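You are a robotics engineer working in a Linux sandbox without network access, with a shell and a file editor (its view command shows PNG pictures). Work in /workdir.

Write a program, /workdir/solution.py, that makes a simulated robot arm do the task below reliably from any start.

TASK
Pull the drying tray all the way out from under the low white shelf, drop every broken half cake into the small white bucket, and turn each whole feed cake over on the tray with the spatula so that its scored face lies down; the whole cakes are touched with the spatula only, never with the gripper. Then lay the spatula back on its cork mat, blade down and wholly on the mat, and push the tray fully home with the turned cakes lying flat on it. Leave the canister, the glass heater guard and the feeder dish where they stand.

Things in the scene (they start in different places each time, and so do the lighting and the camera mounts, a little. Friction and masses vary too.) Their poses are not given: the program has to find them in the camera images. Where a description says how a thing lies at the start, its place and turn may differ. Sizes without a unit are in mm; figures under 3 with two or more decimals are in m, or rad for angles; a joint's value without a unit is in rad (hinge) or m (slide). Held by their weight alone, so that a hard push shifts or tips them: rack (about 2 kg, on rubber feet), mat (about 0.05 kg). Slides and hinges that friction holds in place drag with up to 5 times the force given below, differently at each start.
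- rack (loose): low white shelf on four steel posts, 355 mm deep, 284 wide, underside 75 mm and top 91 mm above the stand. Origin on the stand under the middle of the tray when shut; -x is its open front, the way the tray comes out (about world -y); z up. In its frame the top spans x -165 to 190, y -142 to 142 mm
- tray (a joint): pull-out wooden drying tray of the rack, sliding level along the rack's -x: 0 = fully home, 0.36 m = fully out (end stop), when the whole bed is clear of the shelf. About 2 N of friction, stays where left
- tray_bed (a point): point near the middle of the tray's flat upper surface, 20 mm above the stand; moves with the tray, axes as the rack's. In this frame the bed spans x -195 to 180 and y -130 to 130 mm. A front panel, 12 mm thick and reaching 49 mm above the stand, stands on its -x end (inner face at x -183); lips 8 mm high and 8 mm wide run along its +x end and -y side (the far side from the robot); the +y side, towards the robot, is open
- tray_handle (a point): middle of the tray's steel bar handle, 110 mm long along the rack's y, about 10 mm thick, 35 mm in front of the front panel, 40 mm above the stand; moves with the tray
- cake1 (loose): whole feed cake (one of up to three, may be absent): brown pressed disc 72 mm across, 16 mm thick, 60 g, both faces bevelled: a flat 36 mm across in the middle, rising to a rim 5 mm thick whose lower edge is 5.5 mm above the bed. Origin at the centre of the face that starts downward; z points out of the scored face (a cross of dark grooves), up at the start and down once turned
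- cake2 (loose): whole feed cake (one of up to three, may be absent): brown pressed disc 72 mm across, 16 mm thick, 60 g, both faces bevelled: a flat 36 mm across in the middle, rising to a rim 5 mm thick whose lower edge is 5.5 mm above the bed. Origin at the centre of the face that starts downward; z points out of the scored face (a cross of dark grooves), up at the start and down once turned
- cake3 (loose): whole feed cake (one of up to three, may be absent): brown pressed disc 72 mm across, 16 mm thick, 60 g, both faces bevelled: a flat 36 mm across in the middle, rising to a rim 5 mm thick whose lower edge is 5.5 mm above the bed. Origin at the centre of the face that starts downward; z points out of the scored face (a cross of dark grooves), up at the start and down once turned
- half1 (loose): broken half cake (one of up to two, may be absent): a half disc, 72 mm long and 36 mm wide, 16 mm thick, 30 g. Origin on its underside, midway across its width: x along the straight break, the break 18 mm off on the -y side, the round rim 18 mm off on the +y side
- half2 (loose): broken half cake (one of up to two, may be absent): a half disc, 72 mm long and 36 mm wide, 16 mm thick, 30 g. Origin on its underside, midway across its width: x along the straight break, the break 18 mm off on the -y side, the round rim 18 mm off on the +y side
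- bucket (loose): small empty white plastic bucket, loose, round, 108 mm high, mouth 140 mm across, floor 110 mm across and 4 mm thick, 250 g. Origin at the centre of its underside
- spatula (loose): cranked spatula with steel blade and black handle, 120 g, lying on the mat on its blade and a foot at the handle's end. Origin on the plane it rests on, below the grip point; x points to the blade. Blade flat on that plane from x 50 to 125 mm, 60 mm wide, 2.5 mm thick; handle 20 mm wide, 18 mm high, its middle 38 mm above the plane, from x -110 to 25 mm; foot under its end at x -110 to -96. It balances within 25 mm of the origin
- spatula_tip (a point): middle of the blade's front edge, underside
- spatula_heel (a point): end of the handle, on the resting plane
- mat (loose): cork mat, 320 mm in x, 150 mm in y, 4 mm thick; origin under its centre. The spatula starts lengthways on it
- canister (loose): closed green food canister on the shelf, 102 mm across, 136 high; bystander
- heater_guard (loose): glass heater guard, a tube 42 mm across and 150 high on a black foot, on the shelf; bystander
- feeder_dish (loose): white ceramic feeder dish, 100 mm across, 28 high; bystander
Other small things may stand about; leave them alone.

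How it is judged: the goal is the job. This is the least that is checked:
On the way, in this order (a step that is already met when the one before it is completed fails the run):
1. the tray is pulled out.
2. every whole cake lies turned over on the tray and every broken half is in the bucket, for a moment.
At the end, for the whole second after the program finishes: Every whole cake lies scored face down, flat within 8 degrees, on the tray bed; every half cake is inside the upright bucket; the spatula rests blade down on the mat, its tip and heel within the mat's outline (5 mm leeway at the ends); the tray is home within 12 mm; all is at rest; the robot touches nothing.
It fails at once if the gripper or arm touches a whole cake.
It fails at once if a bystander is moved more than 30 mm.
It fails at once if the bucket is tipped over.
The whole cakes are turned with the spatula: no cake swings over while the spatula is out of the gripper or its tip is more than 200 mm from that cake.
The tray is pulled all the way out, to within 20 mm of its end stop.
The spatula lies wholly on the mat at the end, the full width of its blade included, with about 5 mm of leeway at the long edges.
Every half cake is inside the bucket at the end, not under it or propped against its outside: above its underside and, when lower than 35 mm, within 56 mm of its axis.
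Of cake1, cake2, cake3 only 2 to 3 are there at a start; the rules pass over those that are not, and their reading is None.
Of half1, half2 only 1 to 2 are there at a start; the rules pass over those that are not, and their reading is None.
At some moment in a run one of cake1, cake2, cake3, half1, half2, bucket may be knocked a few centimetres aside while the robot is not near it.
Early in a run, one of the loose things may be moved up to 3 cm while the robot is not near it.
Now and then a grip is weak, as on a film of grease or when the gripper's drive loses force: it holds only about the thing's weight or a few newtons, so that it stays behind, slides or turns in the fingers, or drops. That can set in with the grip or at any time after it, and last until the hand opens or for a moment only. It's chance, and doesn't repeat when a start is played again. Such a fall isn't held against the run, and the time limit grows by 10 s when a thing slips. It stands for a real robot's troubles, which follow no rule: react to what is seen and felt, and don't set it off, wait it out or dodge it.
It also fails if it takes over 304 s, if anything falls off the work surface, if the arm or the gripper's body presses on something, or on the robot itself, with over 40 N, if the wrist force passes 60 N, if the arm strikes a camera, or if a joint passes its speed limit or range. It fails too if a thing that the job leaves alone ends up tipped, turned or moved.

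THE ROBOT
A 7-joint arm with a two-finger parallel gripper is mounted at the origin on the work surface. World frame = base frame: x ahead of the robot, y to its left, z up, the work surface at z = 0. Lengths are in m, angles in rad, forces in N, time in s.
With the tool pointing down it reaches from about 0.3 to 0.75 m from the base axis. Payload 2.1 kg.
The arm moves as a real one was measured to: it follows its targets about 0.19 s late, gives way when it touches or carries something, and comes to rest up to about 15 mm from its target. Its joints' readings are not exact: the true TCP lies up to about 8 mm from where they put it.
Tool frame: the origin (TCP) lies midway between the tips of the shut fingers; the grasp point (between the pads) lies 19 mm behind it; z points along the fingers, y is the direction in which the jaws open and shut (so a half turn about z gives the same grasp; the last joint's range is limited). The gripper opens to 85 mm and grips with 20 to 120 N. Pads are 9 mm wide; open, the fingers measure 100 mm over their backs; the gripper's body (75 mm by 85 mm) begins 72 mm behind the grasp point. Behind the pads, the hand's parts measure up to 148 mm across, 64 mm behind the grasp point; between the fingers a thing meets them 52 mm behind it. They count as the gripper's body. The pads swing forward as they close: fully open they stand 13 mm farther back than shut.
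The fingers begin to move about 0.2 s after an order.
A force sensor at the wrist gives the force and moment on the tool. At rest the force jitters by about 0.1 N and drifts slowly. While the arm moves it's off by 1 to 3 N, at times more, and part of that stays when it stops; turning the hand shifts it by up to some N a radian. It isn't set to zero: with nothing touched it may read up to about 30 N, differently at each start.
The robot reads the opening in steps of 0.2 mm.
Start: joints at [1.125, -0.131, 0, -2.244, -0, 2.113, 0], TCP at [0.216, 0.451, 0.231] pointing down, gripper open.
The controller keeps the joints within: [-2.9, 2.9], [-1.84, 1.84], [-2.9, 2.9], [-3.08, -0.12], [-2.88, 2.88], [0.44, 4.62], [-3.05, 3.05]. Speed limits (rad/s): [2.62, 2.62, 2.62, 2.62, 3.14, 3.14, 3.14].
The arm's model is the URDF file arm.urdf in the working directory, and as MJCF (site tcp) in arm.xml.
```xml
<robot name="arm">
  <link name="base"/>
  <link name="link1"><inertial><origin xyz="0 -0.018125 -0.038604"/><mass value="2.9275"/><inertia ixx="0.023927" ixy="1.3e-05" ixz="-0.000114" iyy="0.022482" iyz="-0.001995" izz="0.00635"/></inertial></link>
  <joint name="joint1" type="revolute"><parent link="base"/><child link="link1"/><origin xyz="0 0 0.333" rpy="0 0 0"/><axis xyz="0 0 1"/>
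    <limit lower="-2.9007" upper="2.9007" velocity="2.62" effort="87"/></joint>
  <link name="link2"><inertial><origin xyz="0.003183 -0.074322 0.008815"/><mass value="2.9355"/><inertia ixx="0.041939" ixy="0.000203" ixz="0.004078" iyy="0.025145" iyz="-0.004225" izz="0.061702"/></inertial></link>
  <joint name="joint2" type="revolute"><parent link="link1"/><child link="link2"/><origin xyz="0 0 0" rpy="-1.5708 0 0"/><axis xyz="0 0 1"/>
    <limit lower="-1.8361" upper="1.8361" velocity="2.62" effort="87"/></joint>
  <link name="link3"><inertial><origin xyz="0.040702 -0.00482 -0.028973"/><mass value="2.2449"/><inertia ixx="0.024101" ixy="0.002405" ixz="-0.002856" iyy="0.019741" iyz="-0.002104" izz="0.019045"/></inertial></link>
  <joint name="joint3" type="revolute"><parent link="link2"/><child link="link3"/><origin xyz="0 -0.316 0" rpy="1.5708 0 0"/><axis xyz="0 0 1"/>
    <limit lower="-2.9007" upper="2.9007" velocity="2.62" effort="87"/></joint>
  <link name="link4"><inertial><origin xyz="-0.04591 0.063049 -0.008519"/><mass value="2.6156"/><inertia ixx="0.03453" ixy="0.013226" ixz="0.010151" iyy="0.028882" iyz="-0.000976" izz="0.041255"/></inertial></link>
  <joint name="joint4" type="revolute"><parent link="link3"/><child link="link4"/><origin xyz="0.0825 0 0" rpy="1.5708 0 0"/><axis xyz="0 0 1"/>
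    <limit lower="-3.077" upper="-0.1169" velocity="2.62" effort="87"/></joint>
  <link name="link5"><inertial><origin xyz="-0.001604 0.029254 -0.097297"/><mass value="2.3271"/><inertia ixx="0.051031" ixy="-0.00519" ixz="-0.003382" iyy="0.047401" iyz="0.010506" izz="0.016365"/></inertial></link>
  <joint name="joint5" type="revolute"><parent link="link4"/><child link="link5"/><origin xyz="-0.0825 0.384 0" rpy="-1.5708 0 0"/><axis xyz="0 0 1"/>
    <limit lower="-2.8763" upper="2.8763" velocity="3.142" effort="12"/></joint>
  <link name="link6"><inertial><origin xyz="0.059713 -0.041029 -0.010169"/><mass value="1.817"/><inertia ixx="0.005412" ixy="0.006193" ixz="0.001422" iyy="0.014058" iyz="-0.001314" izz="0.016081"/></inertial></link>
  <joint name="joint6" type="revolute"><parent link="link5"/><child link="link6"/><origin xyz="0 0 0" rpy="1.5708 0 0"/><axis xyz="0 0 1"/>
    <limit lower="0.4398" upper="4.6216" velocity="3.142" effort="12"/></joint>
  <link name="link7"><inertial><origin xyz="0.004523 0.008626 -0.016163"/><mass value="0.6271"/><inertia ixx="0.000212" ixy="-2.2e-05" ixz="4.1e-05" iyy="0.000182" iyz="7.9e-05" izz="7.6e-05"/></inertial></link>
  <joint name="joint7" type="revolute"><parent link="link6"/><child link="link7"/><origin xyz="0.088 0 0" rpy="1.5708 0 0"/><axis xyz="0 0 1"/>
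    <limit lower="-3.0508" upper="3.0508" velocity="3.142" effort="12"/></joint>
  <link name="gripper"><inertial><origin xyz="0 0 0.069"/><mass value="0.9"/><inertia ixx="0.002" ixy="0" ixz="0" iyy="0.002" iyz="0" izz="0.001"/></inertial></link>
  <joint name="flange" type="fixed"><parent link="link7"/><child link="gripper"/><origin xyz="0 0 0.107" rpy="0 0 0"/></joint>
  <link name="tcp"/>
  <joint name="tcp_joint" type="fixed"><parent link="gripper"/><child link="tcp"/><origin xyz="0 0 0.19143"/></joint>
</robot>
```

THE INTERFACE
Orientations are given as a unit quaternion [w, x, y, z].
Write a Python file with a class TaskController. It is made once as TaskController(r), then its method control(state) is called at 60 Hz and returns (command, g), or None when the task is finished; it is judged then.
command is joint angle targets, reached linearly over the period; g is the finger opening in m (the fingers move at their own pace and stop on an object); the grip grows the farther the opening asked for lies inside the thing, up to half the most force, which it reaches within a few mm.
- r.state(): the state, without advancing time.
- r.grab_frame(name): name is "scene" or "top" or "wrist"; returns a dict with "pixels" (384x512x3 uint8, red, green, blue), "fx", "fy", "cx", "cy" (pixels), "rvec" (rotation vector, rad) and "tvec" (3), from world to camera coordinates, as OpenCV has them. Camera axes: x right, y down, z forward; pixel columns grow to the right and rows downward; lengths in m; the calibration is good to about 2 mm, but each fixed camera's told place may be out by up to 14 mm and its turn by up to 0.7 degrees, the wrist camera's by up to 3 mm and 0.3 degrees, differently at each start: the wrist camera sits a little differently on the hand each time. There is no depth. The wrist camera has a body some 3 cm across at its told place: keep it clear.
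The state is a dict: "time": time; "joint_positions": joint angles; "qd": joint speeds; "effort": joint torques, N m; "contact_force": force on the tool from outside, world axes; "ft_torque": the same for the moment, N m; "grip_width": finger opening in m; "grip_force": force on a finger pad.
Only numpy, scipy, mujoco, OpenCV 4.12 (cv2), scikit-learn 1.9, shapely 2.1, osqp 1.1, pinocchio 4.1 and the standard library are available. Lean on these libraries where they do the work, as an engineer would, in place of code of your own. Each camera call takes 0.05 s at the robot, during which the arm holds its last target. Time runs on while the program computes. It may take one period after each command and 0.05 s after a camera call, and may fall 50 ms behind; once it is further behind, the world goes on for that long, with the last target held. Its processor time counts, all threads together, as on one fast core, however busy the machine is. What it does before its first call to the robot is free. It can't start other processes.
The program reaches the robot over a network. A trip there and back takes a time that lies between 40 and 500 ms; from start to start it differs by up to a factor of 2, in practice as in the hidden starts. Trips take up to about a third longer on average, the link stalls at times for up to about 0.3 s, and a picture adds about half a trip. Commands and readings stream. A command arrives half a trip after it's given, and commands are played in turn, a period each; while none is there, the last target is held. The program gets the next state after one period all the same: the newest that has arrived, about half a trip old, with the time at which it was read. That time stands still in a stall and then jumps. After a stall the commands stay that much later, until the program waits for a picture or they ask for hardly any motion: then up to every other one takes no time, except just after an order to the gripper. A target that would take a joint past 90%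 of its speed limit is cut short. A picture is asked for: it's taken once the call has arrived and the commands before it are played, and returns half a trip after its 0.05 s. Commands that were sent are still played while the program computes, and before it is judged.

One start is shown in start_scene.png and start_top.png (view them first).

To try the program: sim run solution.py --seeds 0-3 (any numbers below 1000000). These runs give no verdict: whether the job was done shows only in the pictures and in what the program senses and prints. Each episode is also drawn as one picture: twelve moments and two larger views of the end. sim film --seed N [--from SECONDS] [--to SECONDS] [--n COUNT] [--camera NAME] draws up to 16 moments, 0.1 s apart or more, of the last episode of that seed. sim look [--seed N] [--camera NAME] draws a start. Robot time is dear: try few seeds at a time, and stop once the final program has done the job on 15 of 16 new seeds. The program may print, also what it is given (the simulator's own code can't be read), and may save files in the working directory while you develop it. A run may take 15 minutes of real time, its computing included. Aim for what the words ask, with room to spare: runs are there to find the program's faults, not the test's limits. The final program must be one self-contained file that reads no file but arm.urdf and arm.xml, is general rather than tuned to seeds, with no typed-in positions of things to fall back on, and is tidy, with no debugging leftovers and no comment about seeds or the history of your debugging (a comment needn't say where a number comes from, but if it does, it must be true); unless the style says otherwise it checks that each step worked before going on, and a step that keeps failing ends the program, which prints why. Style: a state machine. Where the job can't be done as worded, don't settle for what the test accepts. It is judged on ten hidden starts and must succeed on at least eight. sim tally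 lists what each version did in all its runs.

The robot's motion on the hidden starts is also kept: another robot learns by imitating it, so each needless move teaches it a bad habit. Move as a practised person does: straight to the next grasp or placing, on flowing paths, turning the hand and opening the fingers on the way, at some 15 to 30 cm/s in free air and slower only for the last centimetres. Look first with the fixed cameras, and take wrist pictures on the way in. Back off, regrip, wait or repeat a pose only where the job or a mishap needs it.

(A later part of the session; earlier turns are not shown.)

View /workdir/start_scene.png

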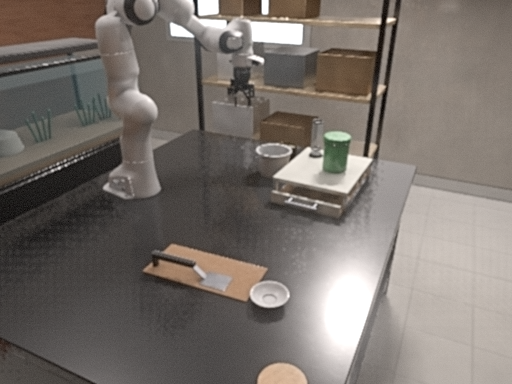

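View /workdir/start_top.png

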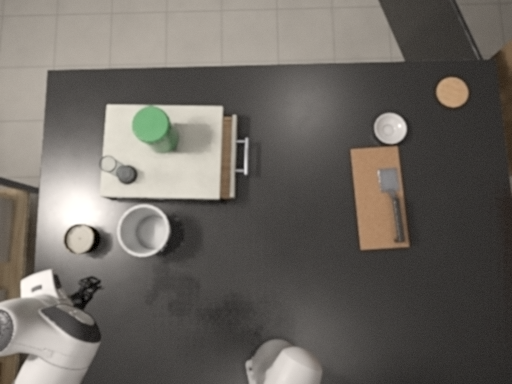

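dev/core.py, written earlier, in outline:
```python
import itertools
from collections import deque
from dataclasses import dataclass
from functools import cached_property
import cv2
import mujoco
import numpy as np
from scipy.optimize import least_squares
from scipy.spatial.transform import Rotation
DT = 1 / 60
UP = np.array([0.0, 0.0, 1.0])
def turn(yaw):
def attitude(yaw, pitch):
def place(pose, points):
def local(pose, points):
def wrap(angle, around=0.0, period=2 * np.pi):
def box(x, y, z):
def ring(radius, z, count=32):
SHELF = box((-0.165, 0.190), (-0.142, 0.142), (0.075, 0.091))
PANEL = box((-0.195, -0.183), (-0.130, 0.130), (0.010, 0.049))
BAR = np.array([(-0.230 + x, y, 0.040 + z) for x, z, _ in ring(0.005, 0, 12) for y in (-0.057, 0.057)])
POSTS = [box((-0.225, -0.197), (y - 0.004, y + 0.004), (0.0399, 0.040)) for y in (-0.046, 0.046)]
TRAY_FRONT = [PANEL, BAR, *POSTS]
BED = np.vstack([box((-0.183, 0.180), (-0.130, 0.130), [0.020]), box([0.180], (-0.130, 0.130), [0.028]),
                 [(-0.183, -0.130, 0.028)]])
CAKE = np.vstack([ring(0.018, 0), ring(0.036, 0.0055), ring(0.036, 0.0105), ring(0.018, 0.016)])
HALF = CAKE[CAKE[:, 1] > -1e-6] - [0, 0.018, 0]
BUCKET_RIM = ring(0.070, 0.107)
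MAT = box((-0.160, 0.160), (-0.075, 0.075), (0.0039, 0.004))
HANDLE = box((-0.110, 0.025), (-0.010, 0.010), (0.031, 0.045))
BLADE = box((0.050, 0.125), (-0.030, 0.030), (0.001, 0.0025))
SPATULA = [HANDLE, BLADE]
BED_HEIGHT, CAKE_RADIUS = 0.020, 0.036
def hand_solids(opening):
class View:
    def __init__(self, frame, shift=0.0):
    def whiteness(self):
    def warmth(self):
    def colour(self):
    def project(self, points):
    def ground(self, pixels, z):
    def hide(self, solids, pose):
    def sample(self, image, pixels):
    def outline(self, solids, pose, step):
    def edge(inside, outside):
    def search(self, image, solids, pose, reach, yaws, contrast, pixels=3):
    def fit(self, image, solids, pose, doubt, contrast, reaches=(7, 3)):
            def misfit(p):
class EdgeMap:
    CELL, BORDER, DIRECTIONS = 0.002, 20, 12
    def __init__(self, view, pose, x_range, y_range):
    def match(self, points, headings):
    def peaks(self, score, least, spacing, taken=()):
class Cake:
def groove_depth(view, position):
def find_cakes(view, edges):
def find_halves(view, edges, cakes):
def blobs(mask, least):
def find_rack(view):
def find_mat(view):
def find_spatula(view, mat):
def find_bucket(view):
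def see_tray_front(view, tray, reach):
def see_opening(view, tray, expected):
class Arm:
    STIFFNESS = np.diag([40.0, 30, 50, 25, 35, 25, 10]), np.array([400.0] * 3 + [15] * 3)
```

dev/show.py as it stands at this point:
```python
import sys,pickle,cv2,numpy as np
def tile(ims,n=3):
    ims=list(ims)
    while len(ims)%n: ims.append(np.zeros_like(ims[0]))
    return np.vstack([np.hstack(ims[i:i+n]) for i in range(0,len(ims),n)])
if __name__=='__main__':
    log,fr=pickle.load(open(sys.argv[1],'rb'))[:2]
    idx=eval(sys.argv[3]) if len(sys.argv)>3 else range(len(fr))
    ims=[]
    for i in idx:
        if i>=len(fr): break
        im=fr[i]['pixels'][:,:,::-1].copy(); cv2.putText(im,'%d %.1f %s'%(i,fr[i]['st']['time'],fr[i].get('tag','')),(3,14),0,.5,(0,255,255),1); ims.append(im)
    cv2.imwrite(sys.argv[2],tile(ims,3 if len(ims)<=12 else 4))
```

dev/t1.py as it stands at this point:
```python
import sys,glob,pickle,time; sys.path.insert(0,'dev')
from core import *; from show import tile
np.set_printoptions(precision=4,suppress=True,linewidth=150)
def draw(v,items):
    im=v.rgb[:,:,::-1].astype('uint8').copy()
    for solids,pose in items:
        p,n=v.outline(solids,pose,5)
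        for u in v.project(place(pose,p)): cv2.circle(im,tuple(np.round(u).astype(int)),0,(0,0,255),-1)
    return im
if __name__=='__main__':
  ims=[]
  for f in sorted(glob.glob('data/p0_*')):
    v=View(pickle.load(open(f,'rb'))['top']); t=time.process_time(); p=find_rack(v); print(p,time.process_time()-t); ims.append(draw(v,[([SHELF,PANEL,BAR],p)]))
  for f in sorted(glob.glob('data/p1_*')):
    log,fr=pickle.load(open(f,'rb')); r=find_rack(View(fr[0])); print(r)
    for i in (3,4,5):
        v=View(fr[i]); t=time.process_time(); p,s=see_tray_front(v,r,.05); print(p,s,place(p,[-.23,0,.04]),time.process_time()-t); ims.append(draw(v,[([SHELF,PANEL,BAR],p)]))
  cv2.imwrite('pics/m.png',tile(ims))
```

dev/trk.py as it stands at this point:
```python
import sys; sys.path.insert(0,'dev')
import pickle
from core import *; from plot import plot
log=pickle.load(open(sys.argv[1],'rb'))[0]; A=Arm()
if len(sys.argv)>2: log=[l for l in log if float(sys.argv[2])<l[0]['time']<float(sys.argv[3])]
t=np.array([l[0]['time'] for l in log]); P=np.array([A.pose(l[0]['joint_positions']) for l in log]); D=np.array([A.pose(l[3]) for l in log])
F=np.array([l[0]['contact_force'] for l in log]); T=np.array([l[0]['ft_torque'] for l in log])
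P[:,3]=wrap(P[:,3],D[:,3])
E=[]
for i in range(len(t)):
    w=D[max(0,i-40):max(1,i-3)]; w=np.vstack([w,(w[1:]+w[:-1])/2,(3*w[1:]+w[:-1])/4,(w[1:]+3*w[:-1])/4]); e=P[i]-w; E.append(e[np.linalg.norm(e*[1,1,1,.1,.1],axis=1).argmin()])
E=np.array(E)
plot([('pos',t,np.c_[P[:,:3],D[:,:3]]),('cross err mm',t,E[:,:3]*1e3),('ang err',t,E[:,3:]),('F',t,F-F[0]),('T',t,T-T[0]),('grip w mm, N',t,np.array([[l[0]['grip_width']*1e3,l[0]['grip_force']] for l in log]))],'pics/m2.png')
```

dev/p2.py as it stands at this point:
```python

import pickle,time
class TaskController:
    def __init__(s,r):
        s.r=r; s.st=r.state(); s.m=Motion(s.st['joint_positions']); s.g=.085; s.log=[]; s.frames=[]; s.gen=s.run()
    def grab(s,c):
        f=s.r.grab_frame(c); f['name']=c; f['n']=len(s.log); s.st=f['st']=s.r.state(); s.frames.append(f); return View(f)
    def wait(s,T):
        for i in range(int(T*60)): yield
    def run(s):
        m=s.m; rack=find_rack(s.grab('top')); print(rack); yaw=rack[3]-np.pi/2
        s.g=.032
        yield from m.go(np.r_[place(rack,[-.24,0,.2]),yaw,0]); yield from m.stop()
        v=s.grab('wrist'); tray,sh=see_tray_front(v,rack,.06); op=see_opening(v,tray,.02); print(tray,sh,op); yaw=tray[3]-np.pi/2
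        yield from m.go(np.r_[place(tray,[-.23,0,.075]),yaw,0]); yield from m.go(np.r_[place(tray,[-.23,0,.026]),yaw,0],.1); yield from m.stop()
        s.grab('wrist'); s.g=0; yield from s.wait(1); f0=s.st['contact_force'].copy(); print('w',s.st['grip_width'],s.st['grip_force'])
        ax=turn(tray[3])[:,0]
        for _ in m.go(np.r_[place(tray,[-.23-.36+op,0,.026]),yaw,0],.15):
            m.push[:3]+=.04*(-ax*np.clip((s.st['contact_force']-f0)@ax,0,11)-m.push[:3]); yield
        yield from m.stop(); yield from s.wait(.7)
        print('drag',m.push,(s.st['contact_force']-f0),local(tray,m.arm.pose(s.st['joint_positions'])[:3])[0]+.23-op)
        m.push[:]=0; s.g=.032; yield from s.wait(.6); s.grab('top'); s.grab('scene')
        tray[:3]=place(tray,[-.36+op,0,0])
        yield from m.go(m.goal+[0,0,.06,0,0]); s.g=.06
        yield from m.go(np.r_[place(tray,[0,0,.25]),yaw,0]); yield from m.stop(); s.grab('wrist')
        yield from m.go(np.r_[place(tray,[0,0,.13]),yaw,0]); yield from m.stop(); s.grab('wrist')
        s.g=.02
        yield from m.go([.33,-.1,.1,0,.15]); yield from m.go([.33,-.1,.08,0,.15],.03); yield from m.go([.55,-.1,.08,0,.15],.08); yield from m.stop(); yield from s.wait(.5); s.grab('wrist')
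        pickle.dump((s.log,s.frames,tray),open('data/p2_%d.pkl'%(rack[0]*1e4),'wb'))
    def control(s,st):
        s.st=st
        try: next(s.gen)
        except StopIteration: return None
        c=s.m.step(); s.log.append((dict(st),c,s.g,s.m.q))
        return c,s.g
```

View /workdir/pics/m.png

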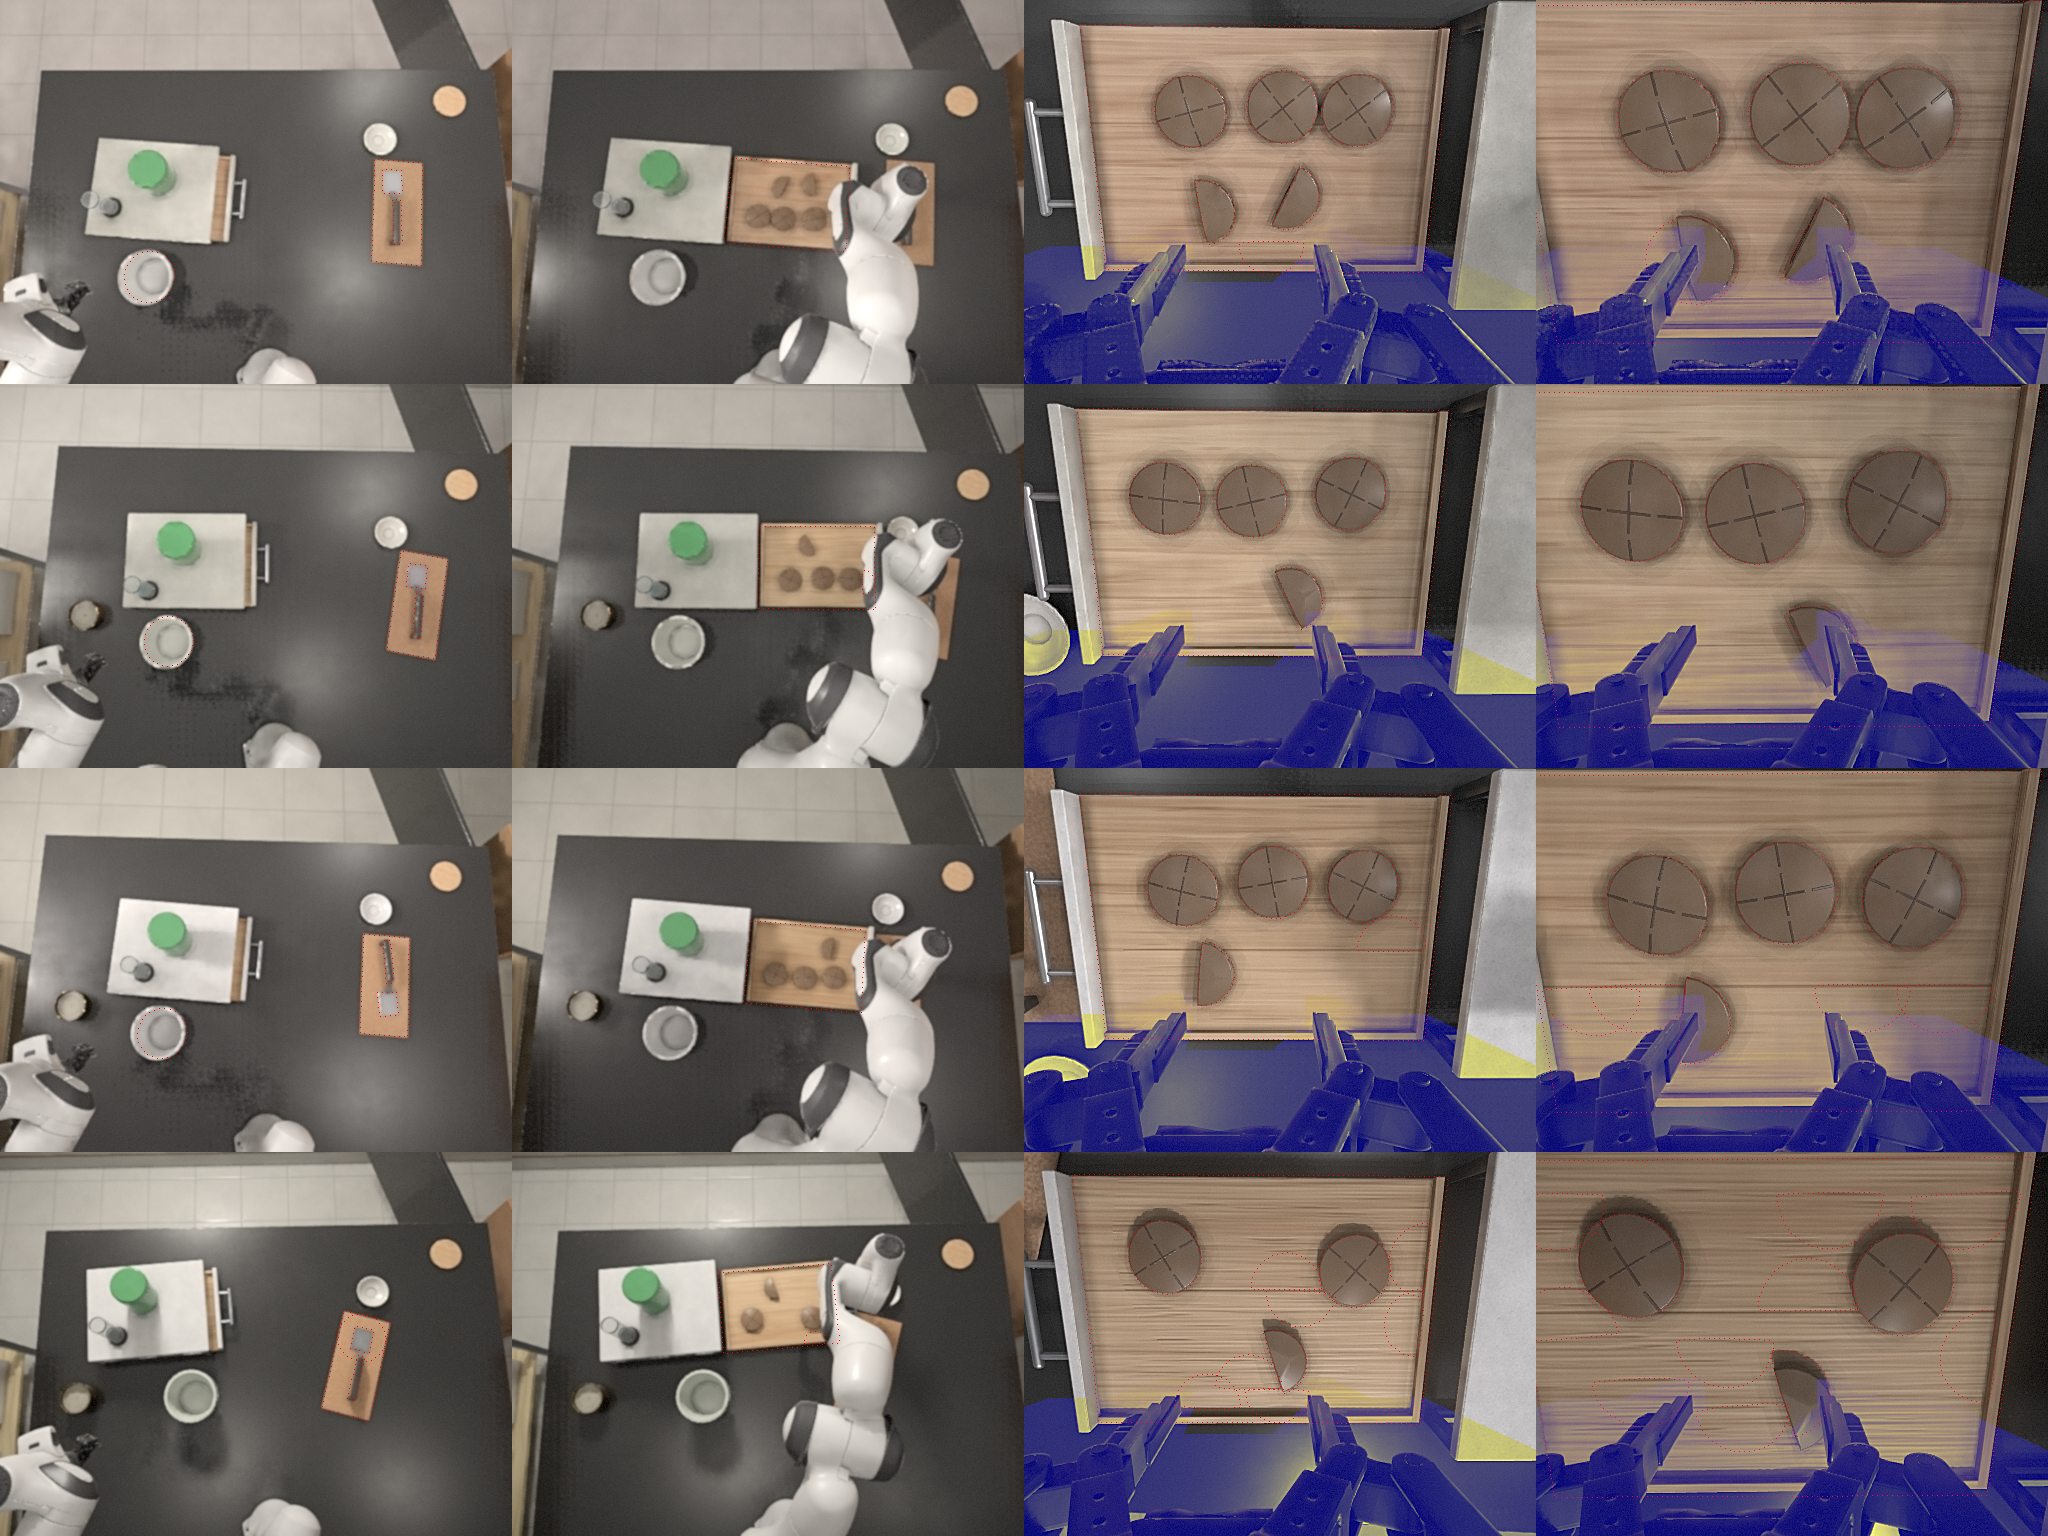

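```bash
cd /workdir; cat > dev/t3.py <<'E'
import sys,glob,pickle,time,io,contextlib; sys.path.insert(0,'dev')
from core import *; from show import tile; from t1 import draw
A=Arm()
for f in sorted(glob.glob('data/p2_*')):
    log,fr,tray=pickle.load(open(f,'rb')); R=[]
    for i in (5,6):
        v=View(fr[i]); 
        with contextlib.redirect_stdout(io.StringIO()): c=find_cakes(v,EdgeMap(v,tray+[0,0,.02,0],(-.17,.16),(0,.12)))
        c.sort(key=lambda k:k.position[1])
        P=[v.fit(v.colour,[CAKE],np.r_[k.position,0],[.01,.01,.02,1e-3],.08,(3,2,2))[0][:3] for k in c]; R.append((v,P))
        p,r=A.frame(fr[i]['st']['joint_positions']); print('eye in hand',r.T@(v.eye-p), np.round(P,4).tolist())
    for a,b in zip(R[0][1],R[1][1]):
        o1,o2=R[0][0].eye,R[1][0].eye; s=np.linalg.lstsq(np.c_[a-o1,o2-b],o2-o1,rcond=None)[0]; print('   tri',o1+s[0]*(a-o1),o2+s[1]*(b-o2))
log,fr,tray=pickle.load(open('data/p2_5605.pkl','rb'))
a=cv2.resize(fr[6]['pixels'][:,:,::-1],None,fx=2,fy=2,interpolation=cv2.INTER_CUBIC); b=cv2.resize(fr[7]['pixels'][:,:,::-1],None,fx=2,fy=2,interpolation=cv2.INTER_CUBIC)
log,fr,tray=pickle.load(open('data/p2_6298.pkl','rb'))
c=cv2.resize(fr[2]['pixels'][:,:,::-1],None,fx=2,fy=2,interpolation=cv2.INTER_CUBIC); d=cv2.resize(fr[0]['pixels'][100:292,50:306,::-1],None,fx=4,fy=4,interpolation=cv2.INTER_CUBIC)
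cv2.imwrite('pics/m.png',tile([a,b,c,d],2))
E
python dev/t3.py
```

View /workdir/pics/m.png

```text
eye in hand [-0.0733  0.0154  0.1721] [[0.4515, -0.1109, 0.03], [0.4529, -0.0179, 0.0281], [0.4608, 0.0577, 0.0224]]
eye in hand [-0.0735  0.0154  0.1722] [[0.4523, -0.108, 0.0267], [0.4535, -0.0143, 0.025], [0.4607, 0.0636, 0.0233]]
   tri [ 0.4533 -0.1209 -0.0129] [ 0.4547 -0.1206 -0.0129]
   tri [ 0.4486 -0.0179  0.1251] [ 0.447  -0.0156  0.125 ]
   tri [0.4571 0.0468 0.0808] [0.4556 0.0472 0.0808]
eye in hand [-0.0733  0.0155  0.1721] [[0.5119, -0.1967, 0.0305], [0.5121, -0.1091, 0.0332], [0.5025, -0.0102, 0.0258]]
eye in hand [-0.0735  0.0154  0.1722] [[0.5132, -0.1957, 0.0254], [0.5131, -0.1067, 0.0275], [0.5021, -0.0058, 0.0234]]
   tri [ 0.5135 -0.2033  0.0076] [ 0.515  -0.2029  0.0076]
   tri [ 0.5145 -0.1114  0.0003] [ 0.5159 -0.1092  0.0003]
   tri [ 0.5007 -0.0173  0.0657] [ 0.4994 -0.017   0.0657]
eye in hand [-0.0733  0.0154  0.1721] [[0.4842, -0.1759, 0.0284], [0.4823, -0.0835, 0.0163], [0.4921, 0.0091, 0.0234]]
eye in hand [-0.0735  0.0154  0.1722] [[0.4854, -0.1744, 0.0246], [0.4829, -0.081, 0.019], [0.4918, 0.0126, 0.0227]]
   tri [ 0.4857 -0.1817  0.0054] [ 0.4873 -0.1812  0.0053]
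   tri [ 0.4805 -0.0828  0.0453] [ 0.4805 -0.0804  0.0453]
   tri [0.4896 0.0032 0.052 ] [0.4882 0.0037 0.052 ]
eye in hand [-0.0733  0.0157  0.1722] [[0.6252, -0.1111, 0.0233], [0.6233, 0.0827, 0.0245]]
eye in hand [-0.0735  0.0154  0.1722] [[0.6258, -0.1099, 0.0218], [0.6231, 0.0868, 0.0211]]
   tri [ 0.6261 -0.1152  0.009 ] [ 0.627 -0.115  0.009]
   tri [0.6216 0.0768 0.0544] [0.6203 0.0772 0.0544]
```

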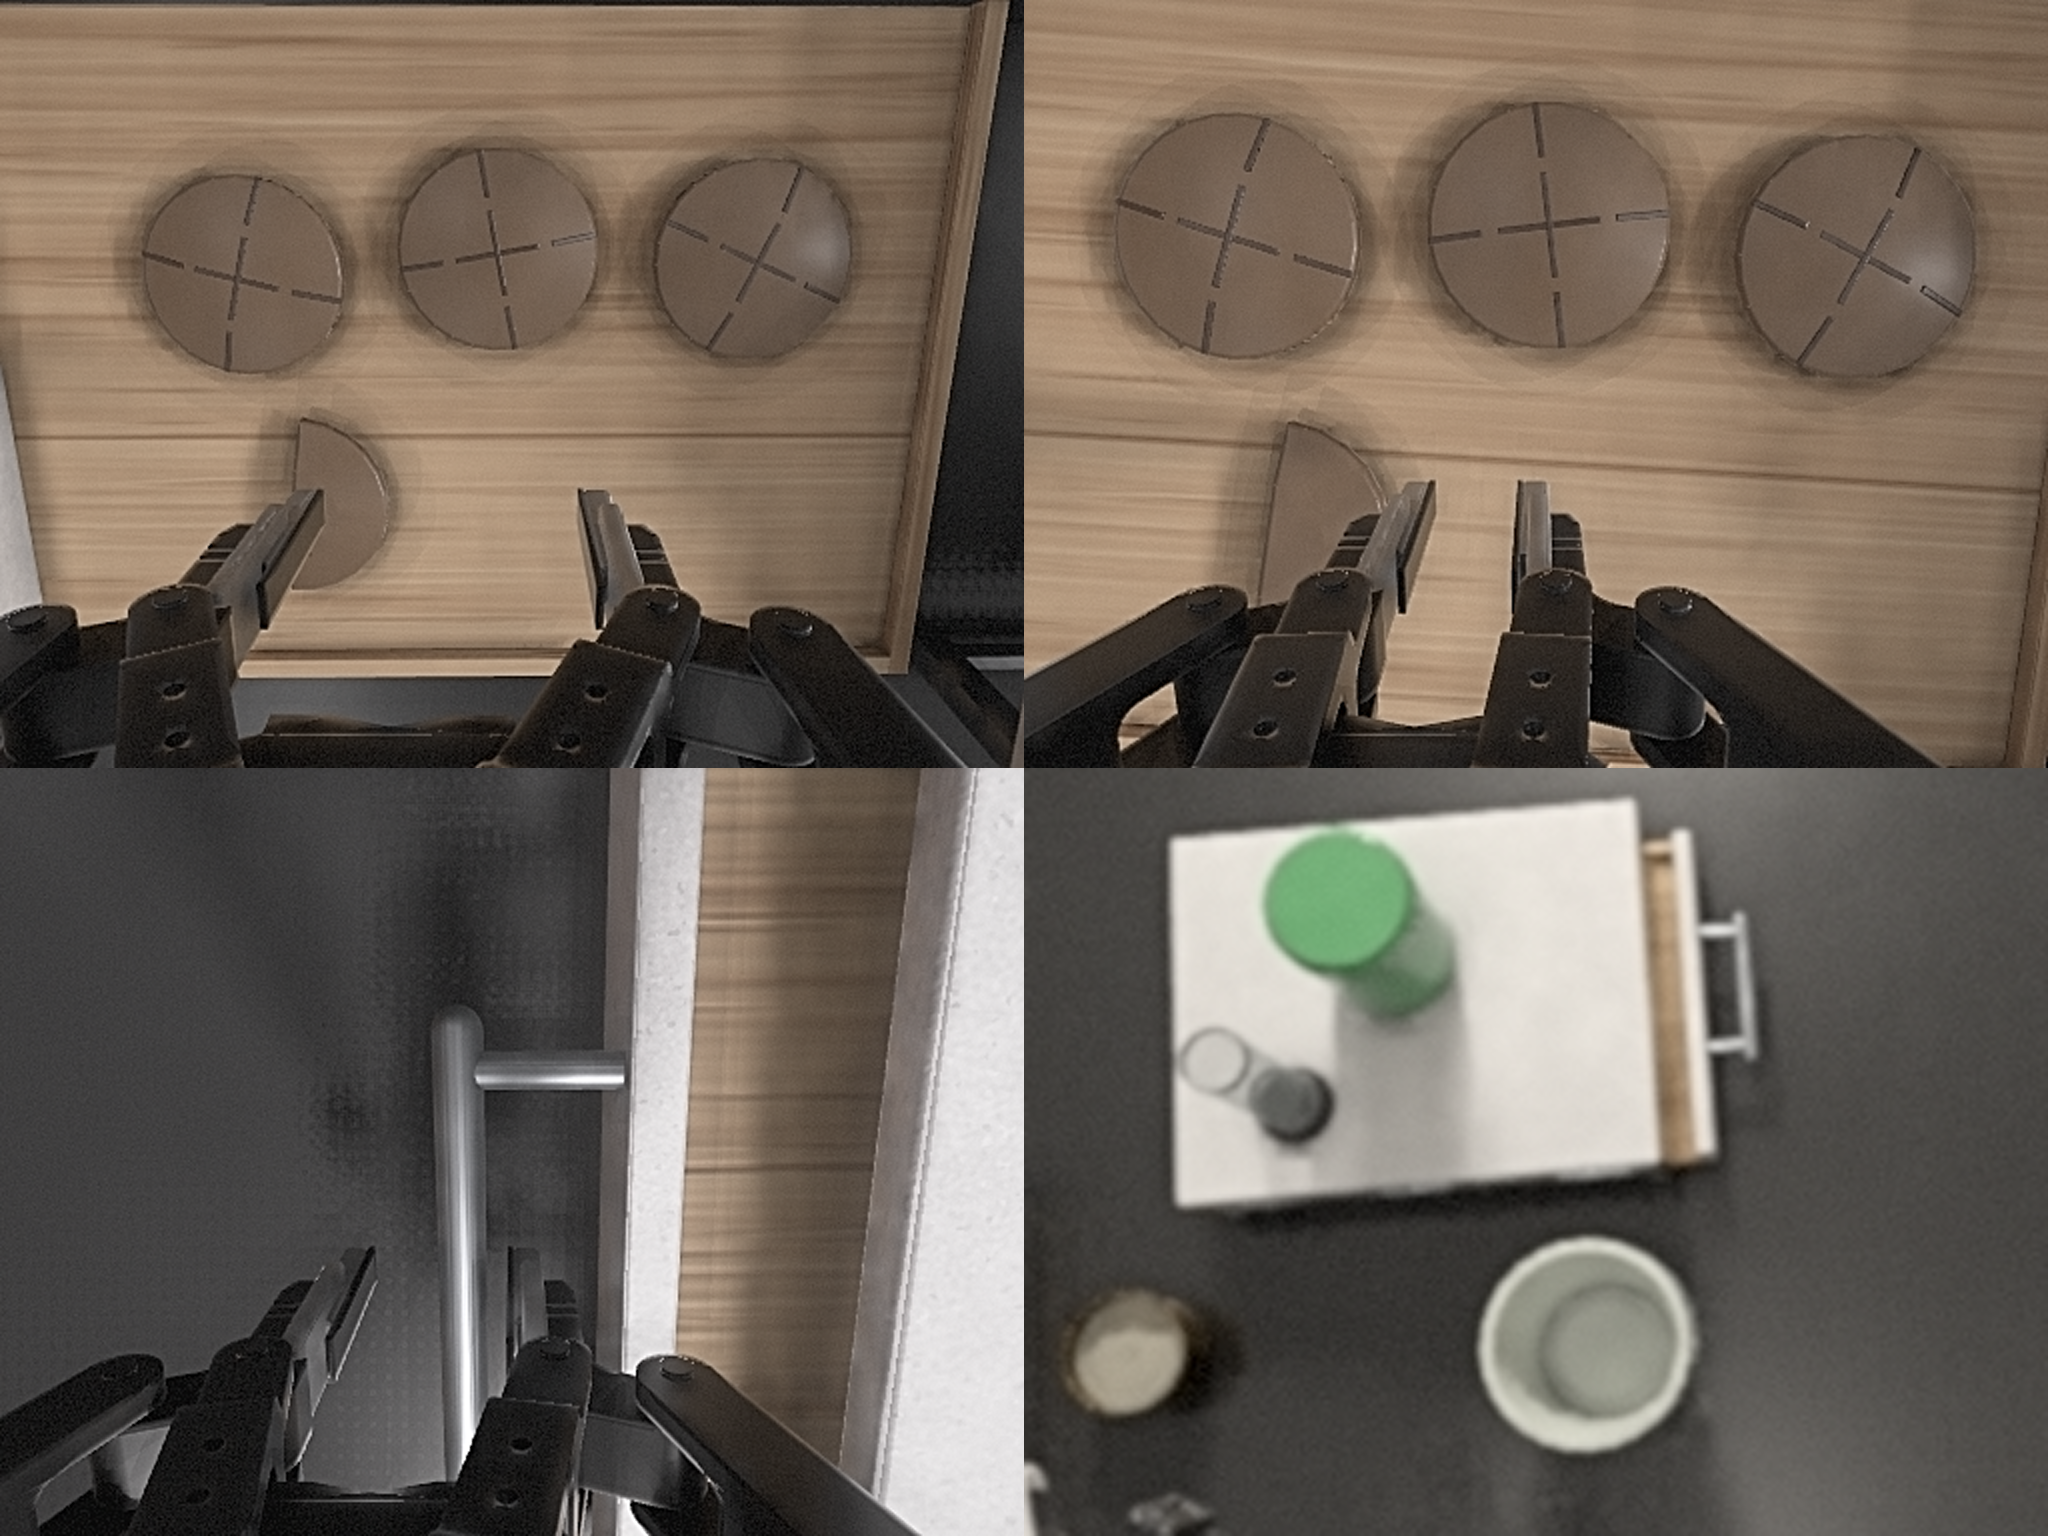

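```bash
cd /workdir; python - <<'E'
s=open('dev/p2.py').read()
a=s.index("        yield from m.go(np.r_[place(tray,[0,0,.13])"); b=s.index("        pickle.dump")
s=s[:a]+'''        s.g=0
        for y,z,dy,p in ((-.03,.16,0,0),(0,.16,1.5,0),(0,.16,-1.5,0),(.05,.16,0,-.2),(0,.09,0,0)):
            yield from m.go(np.r_[place(tray,[0,y,z]),yaw+dy,p]); yield from m.stop(); s.grab('wrist')
        for x,y in ((.125,-.08),(-.13,-.08)):
            yield from m.go(np.r_[place(tray,[x,y,.08]),yaw,0]); yield from m.go(np.r_[place(tray,[x,y,.035]),yaw,0],.1); yield from m.stop(); yield from s.wait(.5); f0=s.st['contact_force'].copy()
            yield from m.go(np.r_[place(tray,[x,y,.004]),yaw,0],.02); yield from m.stop(); yield from s.wait(.5)
            print('touch',m.arm.pose(s.st['joint_positions']),s.st['contact_force']-f0); s.grab('wrist')
            yield from m.go(np.r_[place(tray,[x,y,.08]),yaw,0])
'''+s[b:].replace('p2_','p3_')
s=s.replace("s.g=.06\n","s.g=0\n").replace("; s.g=0\n        yield from m.go(np.r_[place(tray,[0,0,.25","\n        yield from m.go(np.r_[place(tray,[0,0,.25")
open('dev/p3.py','w').write(s)
E
cat dev/core.py dev/p3.py > dev/probe3.py; sim run dev/probe3.py --seeds 4-5; ls data
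```

```text
seed 4: ran (32.39 s)
  peaks (forces smoothed over 0.04 s; joint_speed as a share of its limit): {'wrist_N': 10.68, 'joint_speed': 0.47}
  printed:
    [ 6.18938825e-01  3.53684030e-01 -5.05087060e-06  1.48924505e+00]
    [0.62627851 0.33642209 0.00364168 1.51430895] 0.7248062015503876 0.012988756143441653
    w 0.00704 58.730276226997375
    drag [-0.39572892 -6.99816448  0.          0.          0.          0.        ] [-2.28079601  5.28506307 -0.39742353] -0.35694964584401323
    touch [ 0.6918373   0.10819102  0.01755245 -0.05619166  0.00165355] [-3.31512874 -0.86509575  7.31497004]
    touch [ 0.67877804 -0.1437217   0.00990258 -0.05626528 -0.0012026 ] [ 0.2143279  -0.34601323  0.93261305]
seed 5: ran (33.9 s)
  peaks (forces smoothed over 0.04 s; joint_speed as a share of its limit): {'wrist_N': 10.1, 'joint_speed': 0.45}
  printed:
    [ 5.74449366e-01  3.98735861e-01 -2.82775810e-06  1.52699534e+00]
    [0.57488199 0.39441116 0.00263783 1.54036612] 0.683206106870229 0.0068499569669490164
    w 0.00704 58.68616729974747
    drag [-0.21277885 -6.99019748  0.          0.          0.          0.        ] [-1.03487483  5.21259388 -0.14858148] -0.3590136123325608
    touch [ 0.64641333  0.1613778   0.01795406 -0.03016443  0.00164984] [-3.17836522 -1.33923558  8.35314667]
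    touch [ 0.63979557 -0.09085797  0.00901432 -0.03011068 -0.00149599] [-0.2222998  -0.76345381  0.86443774]
seed 4 drawn, picture: /workdir/pics/film_14_4.png
seed 5 drawn, picture: /workdir/pics/film_14_5.png
2 run
p0_1799219129068.pkl
p0_1799219129116.pkl
p0_1799219129172.pkl
p0_1799219129264.pkl
p0_1799219131924.pkl
p0_1799219132343.pkl
p1_1799219537563.pkl
p1_1799219537645.pkl
p2_5401.pkl
p2_5511.pkl
p2_5605.pkl
p2_6298.pkl
p3_5744.pkl
p3_6189.pkl
```

```bash
cd /workdir; python dev/trk.py data/p3_5744.pkl 19 34; python dev/show.py data/p3_5744.pkl pics/m.png "range(4,13)"
```

View /workdir/pics/m2.png

View /workdir/pics/m.png

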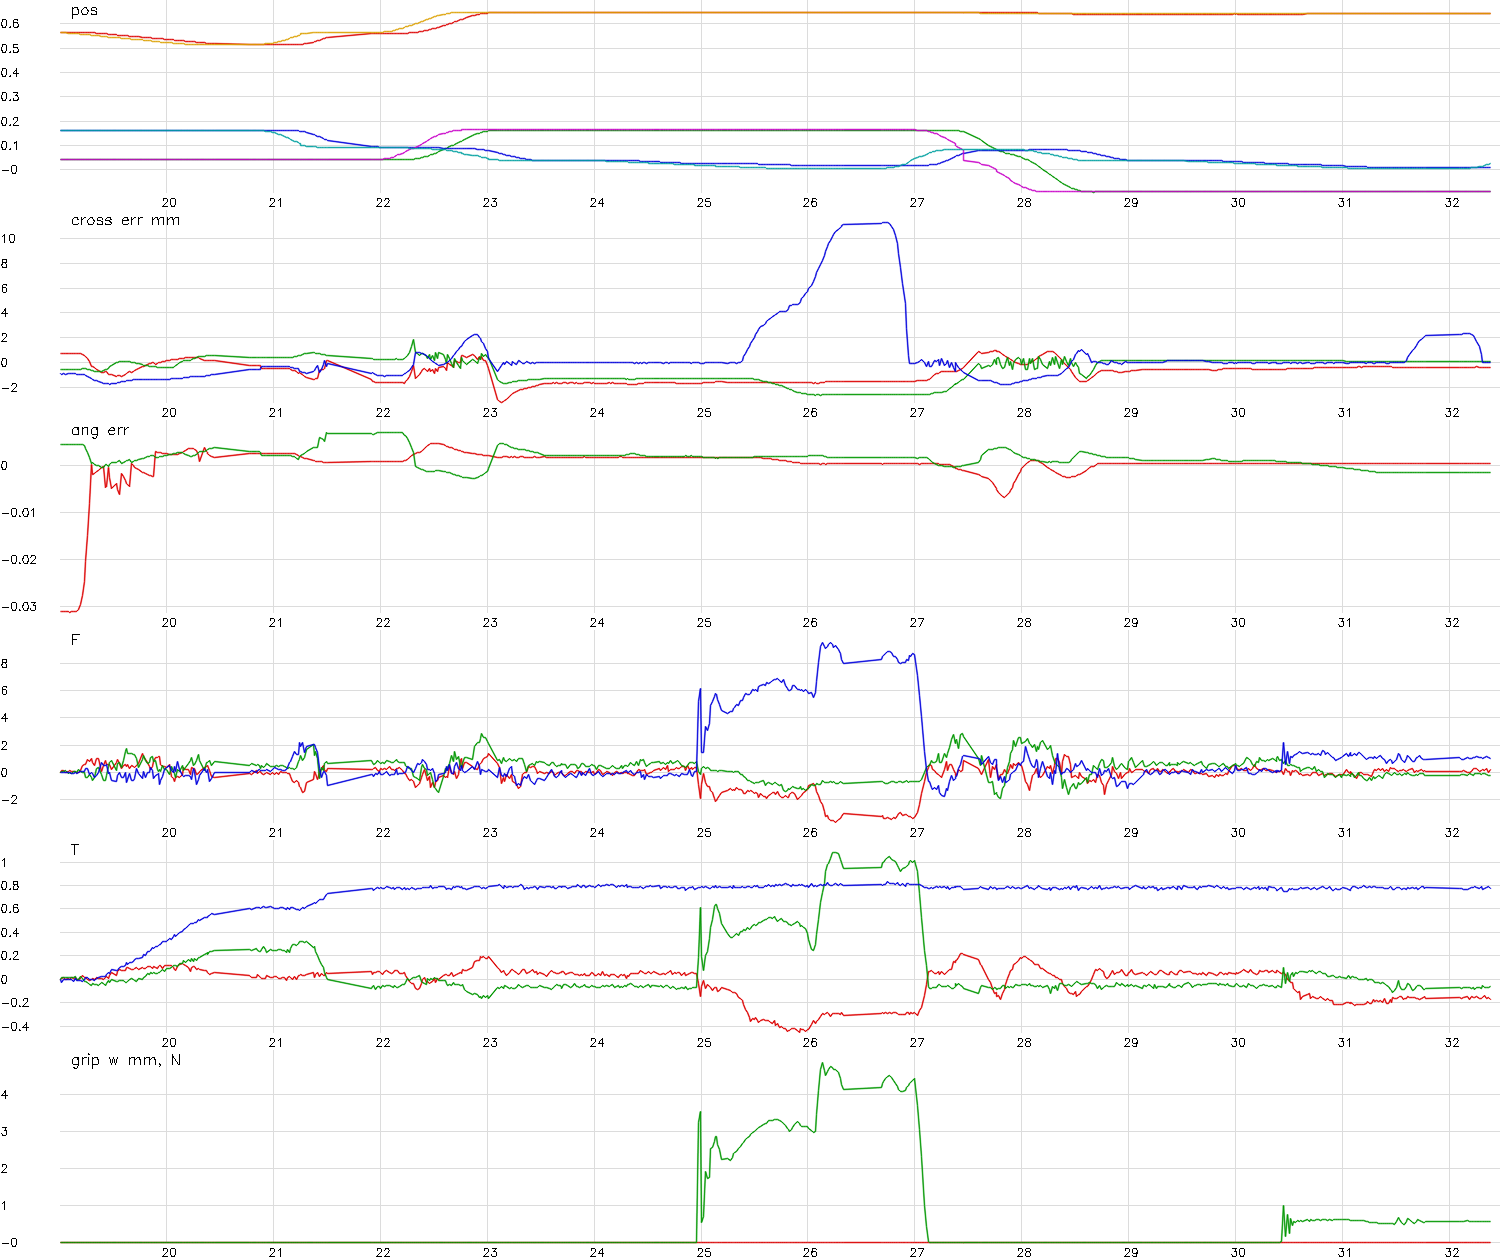

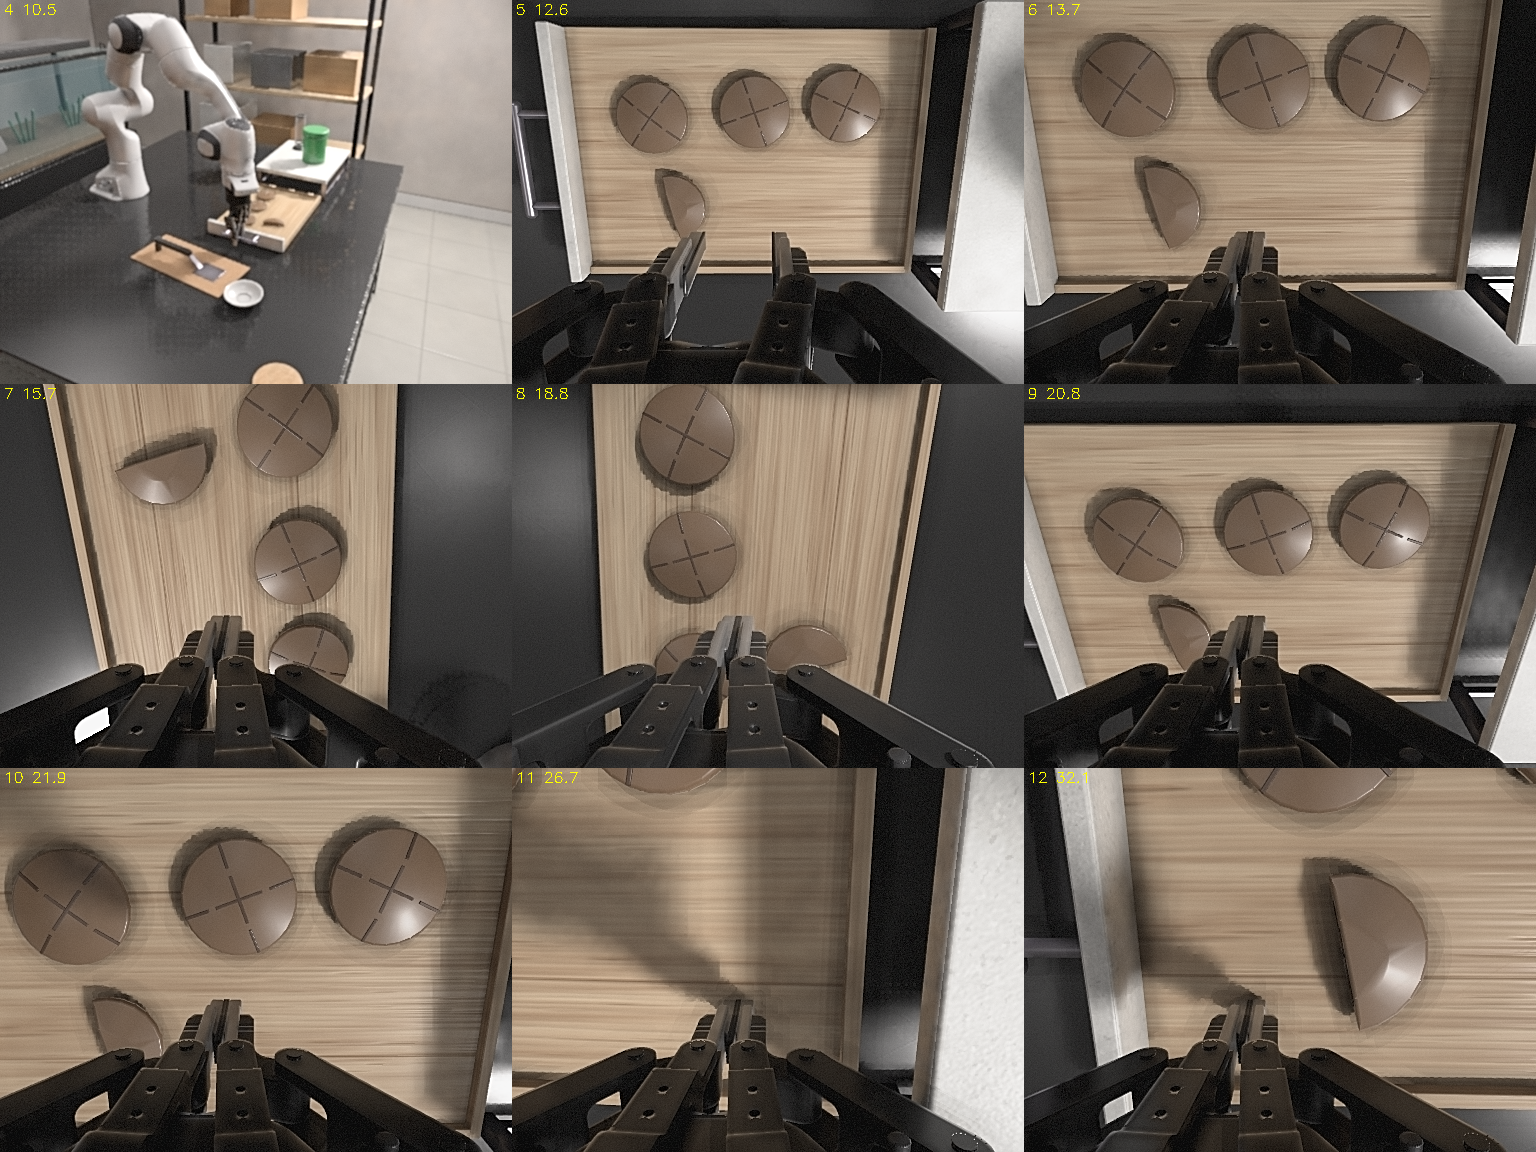

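```bash
cd /workdir; cat > dev/t4.py <<'E'
import sys,glob,pickle,time,io,contextlib; sys.path.insert(0,'dev')
from core import *; from show import tile; from t1 import draw
A=Arm()
def cross(v,pos):
    # centre of the grooves' cross
    best=None; bh=cv2.morphologyEx(v.colour[...,0].copy(),cv2.MORPH_BLACKHAT,np.ones((7,7)))
    r=np.linspace(-.014,.014,15); L=np.r_[np.c_[r,0*r,0*r],np.c_[0*r,r,0*r]]+[0,0,.016]
    S=box(np.arange(-.005,.005,.00025),np.arange(-.005,.005,.00025),[0]); out=[]
    for a in np.radians(np.arange(0,90,3)):
        sc=v.sample(bh,v.project((L@turn(a).T+pos)[None]+S[:,None])).mean(1); sc=np.nan_to_num(sc); out.append(sc)
    sc=np.array(out); sc=sc[sc.max(1).argmax()]; w=np.clip(sc-.8*sc.max(),0,None)
    return v.project(pos+[0,0,.016]+w@S/w.sum())
for f in sorted(glob.glob('data/p3_*')):
    log,fr,tray=pickle.load(open(f,'rb'))
    gf=np.array([l[0]['grip_force'] for l in log]); t=np.array([l[0]['time'] for l in log])
    last=0
    for i in np.nonzero((gf[1:]>0)&(gf[:-1]==0)&(t[1:]>15))[0]:
        if t[i]-last>2: print('contact',t[i],A.pose(log[i+1][0]['joint_positions']))
        last=t[i]
    obs=[]; ref=None
    for i in range(5,11):
        v=View(fr[i]); v.free[235:]=0
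        with contextlib.redirect_stdout(io.StringIO()): c=find_cakes(v,EdgeMap(v,tray+[0,0,.02,0],(-.17,.16),(0,.12)))
        c.sort(key=lambda k:k.position[1]); print(i,[k.position[:2].round(4).tolist() for k in c])
        if ref is None: ref=np.array([k.position for k in c])
        v.free[:]=1
        for k in c:
            j=np.linalg.norm(ref-k.position,axis=1).argmin(); uv=cross(v,k.position)
            if 15<uv[1]<225: obs.append((v,j,uv))
    for free in ([0,1,2,3,4,5],[0,1,2,3,4,5,6],[0,1,2,3,4,5,6,7]):
      def res(x):
        e=np.zeros(8); e[free]=x[:len(free)]; P=np.c_[x[len(free)+1:].reshape(-1,2),np.full(len(ref),x[len(free)])]; o=[]
        for v,j,uv in obs:
            p=Rotation.from_rotvec(e[:3]).apply(v.rotation@(P[j]-v.eye))+e[3:6]; n=p[:2]/p[2]; n=n*(1+e[6]+e[7]*(n@n)); o+=list(n*v.focal+v.centre-uv)
        return np.r_[o,e[:3]/.01,e[3:6]/.003]
      r=least_squares(res,np.r_[np.zeros(len(free)),.036,ref[:,:2].ravel()],x_scale=.01); print(len(obs),'rms',r.fun[:-6].std(),r.x[:len(free)],'z',r.x[len(free)]-.016, r.x[len(free)+1:])
    v=View(fr[5]); v.free[235:,100:400]=0; print(v.fit(v.warmth,[BED],tray,[.005,.005,.005,.02],.08),tray)
E
python dev/t4.py
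```

```text
contact 24.9583 [ 0.6462  0.1627  0.0248 -0.0287  0.0019]
contact 30.4083 [ 0.6396 -0.0907  0.0248 -0.03    0.0009]
5 [[0.5166, -0.0604], [0.5139, 0.0446], [0.511, 0.1367]]
6 [[0.5166, -0.0591], [0.5138, 0.0464], [0.5108, 0.1386]]
7 [[0.5176, -0.061], [0.5146, 0.0436]]
8 [[0.5168, 0.0481], [0.5138, 0.1402]]
9 [[0.5179, -0.0556], [0.5147, 0.0494], [0.5116, 0.1421]]
10 [[0.5164, -0.0576], [0.5139, 0.0483], [0.5108, 0.1409]]
16 rms 0.7572188229697931 [ 0.0008 -0.0093 -0.026   0.0044 -0.0027  0.0003] z 0.023678823126193307 [ 0.516  -0.0581  0.5155  0.0463  0.5143  0.1381]
16 rms 0.7569675614861533 [ 0.0019 -0.0094 -0.026   0.0043 -0.0026  0.0003 -0.0053] z 0.024189392470719454 [ 0.5158 -0.0584  0.5153  0.0464  0.5141  0.1384]
16 rms 0.7561659142895808 [ 0.0019 -0.0094 -0.0261  0.0043 -0.0026  0.0001 -0.0051 -0.0121] z 0.02444244867254023 [ 0.5158 -0.0584  0.5154  0.0464  0.5141  0.1384]
(array([0.5611, 0.0405, 0.0046, 1.5353]), np.float64(0.9241706161137441)) [0.5641 0.0414 0.0026 1.5404]
contact 23.7333 [ 0.6917  0.1095  0.0251 -0.0548  0.0021]
contact 29.15 [ 0.6786 -0.1435  0.025  -0.056   0.0008]
5 [[0.5469, -0.0981], [0.5499, -0.0016], [0.553, 0.096]]
6 [[0.547, -0.0963], [0.5504, -0.0001], [0.553, 0.0981]]
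7 [[0.5467, -0.0953], [0.5505, 0.0021]]
8 [[0.5501, 0.0013], [0.5537, 0.0987]]
9 [[0.5481, -0.0928], [0.5509, 0.0032], [0.5552, 0.1006]]
10 [[0.5475, -0.0938], [0.5504, 0.0027]]
15 rms 0.7962015633136634 [ 0.0004 -0.0101 -0.0291  0.0038 -0.0011  0.0001] z 0.023578248222038987 [ 0.5457 -0.0934  0.5511  0.002   0.5572  0.098 ]
15 rms 0.7959434976786313 [-0.0003 -0.01   -0.0291  0.0038 -0.0012  0.0002  0.0041] z 0.023181909083626828 [ 0.5459 -0.0933  0.5513  0.002   0.5573  0.0978]
15 rms 0.7923813925147276 [-0.0003 -0.0101 -0.0292  0.0038 -0.0013 -0.0001  0.0044 -0.0166] z 0.023542094581306176 [ 0.5458 -0.0933  0.5514  0.002   0.5573  0.0978]
(array([ 0.6039, -0.01  ,  0.0035,  1.5085]), np.float64(0.9761904761904762)) [ 0.6067 -0.01    0.0036  1.5143]
```

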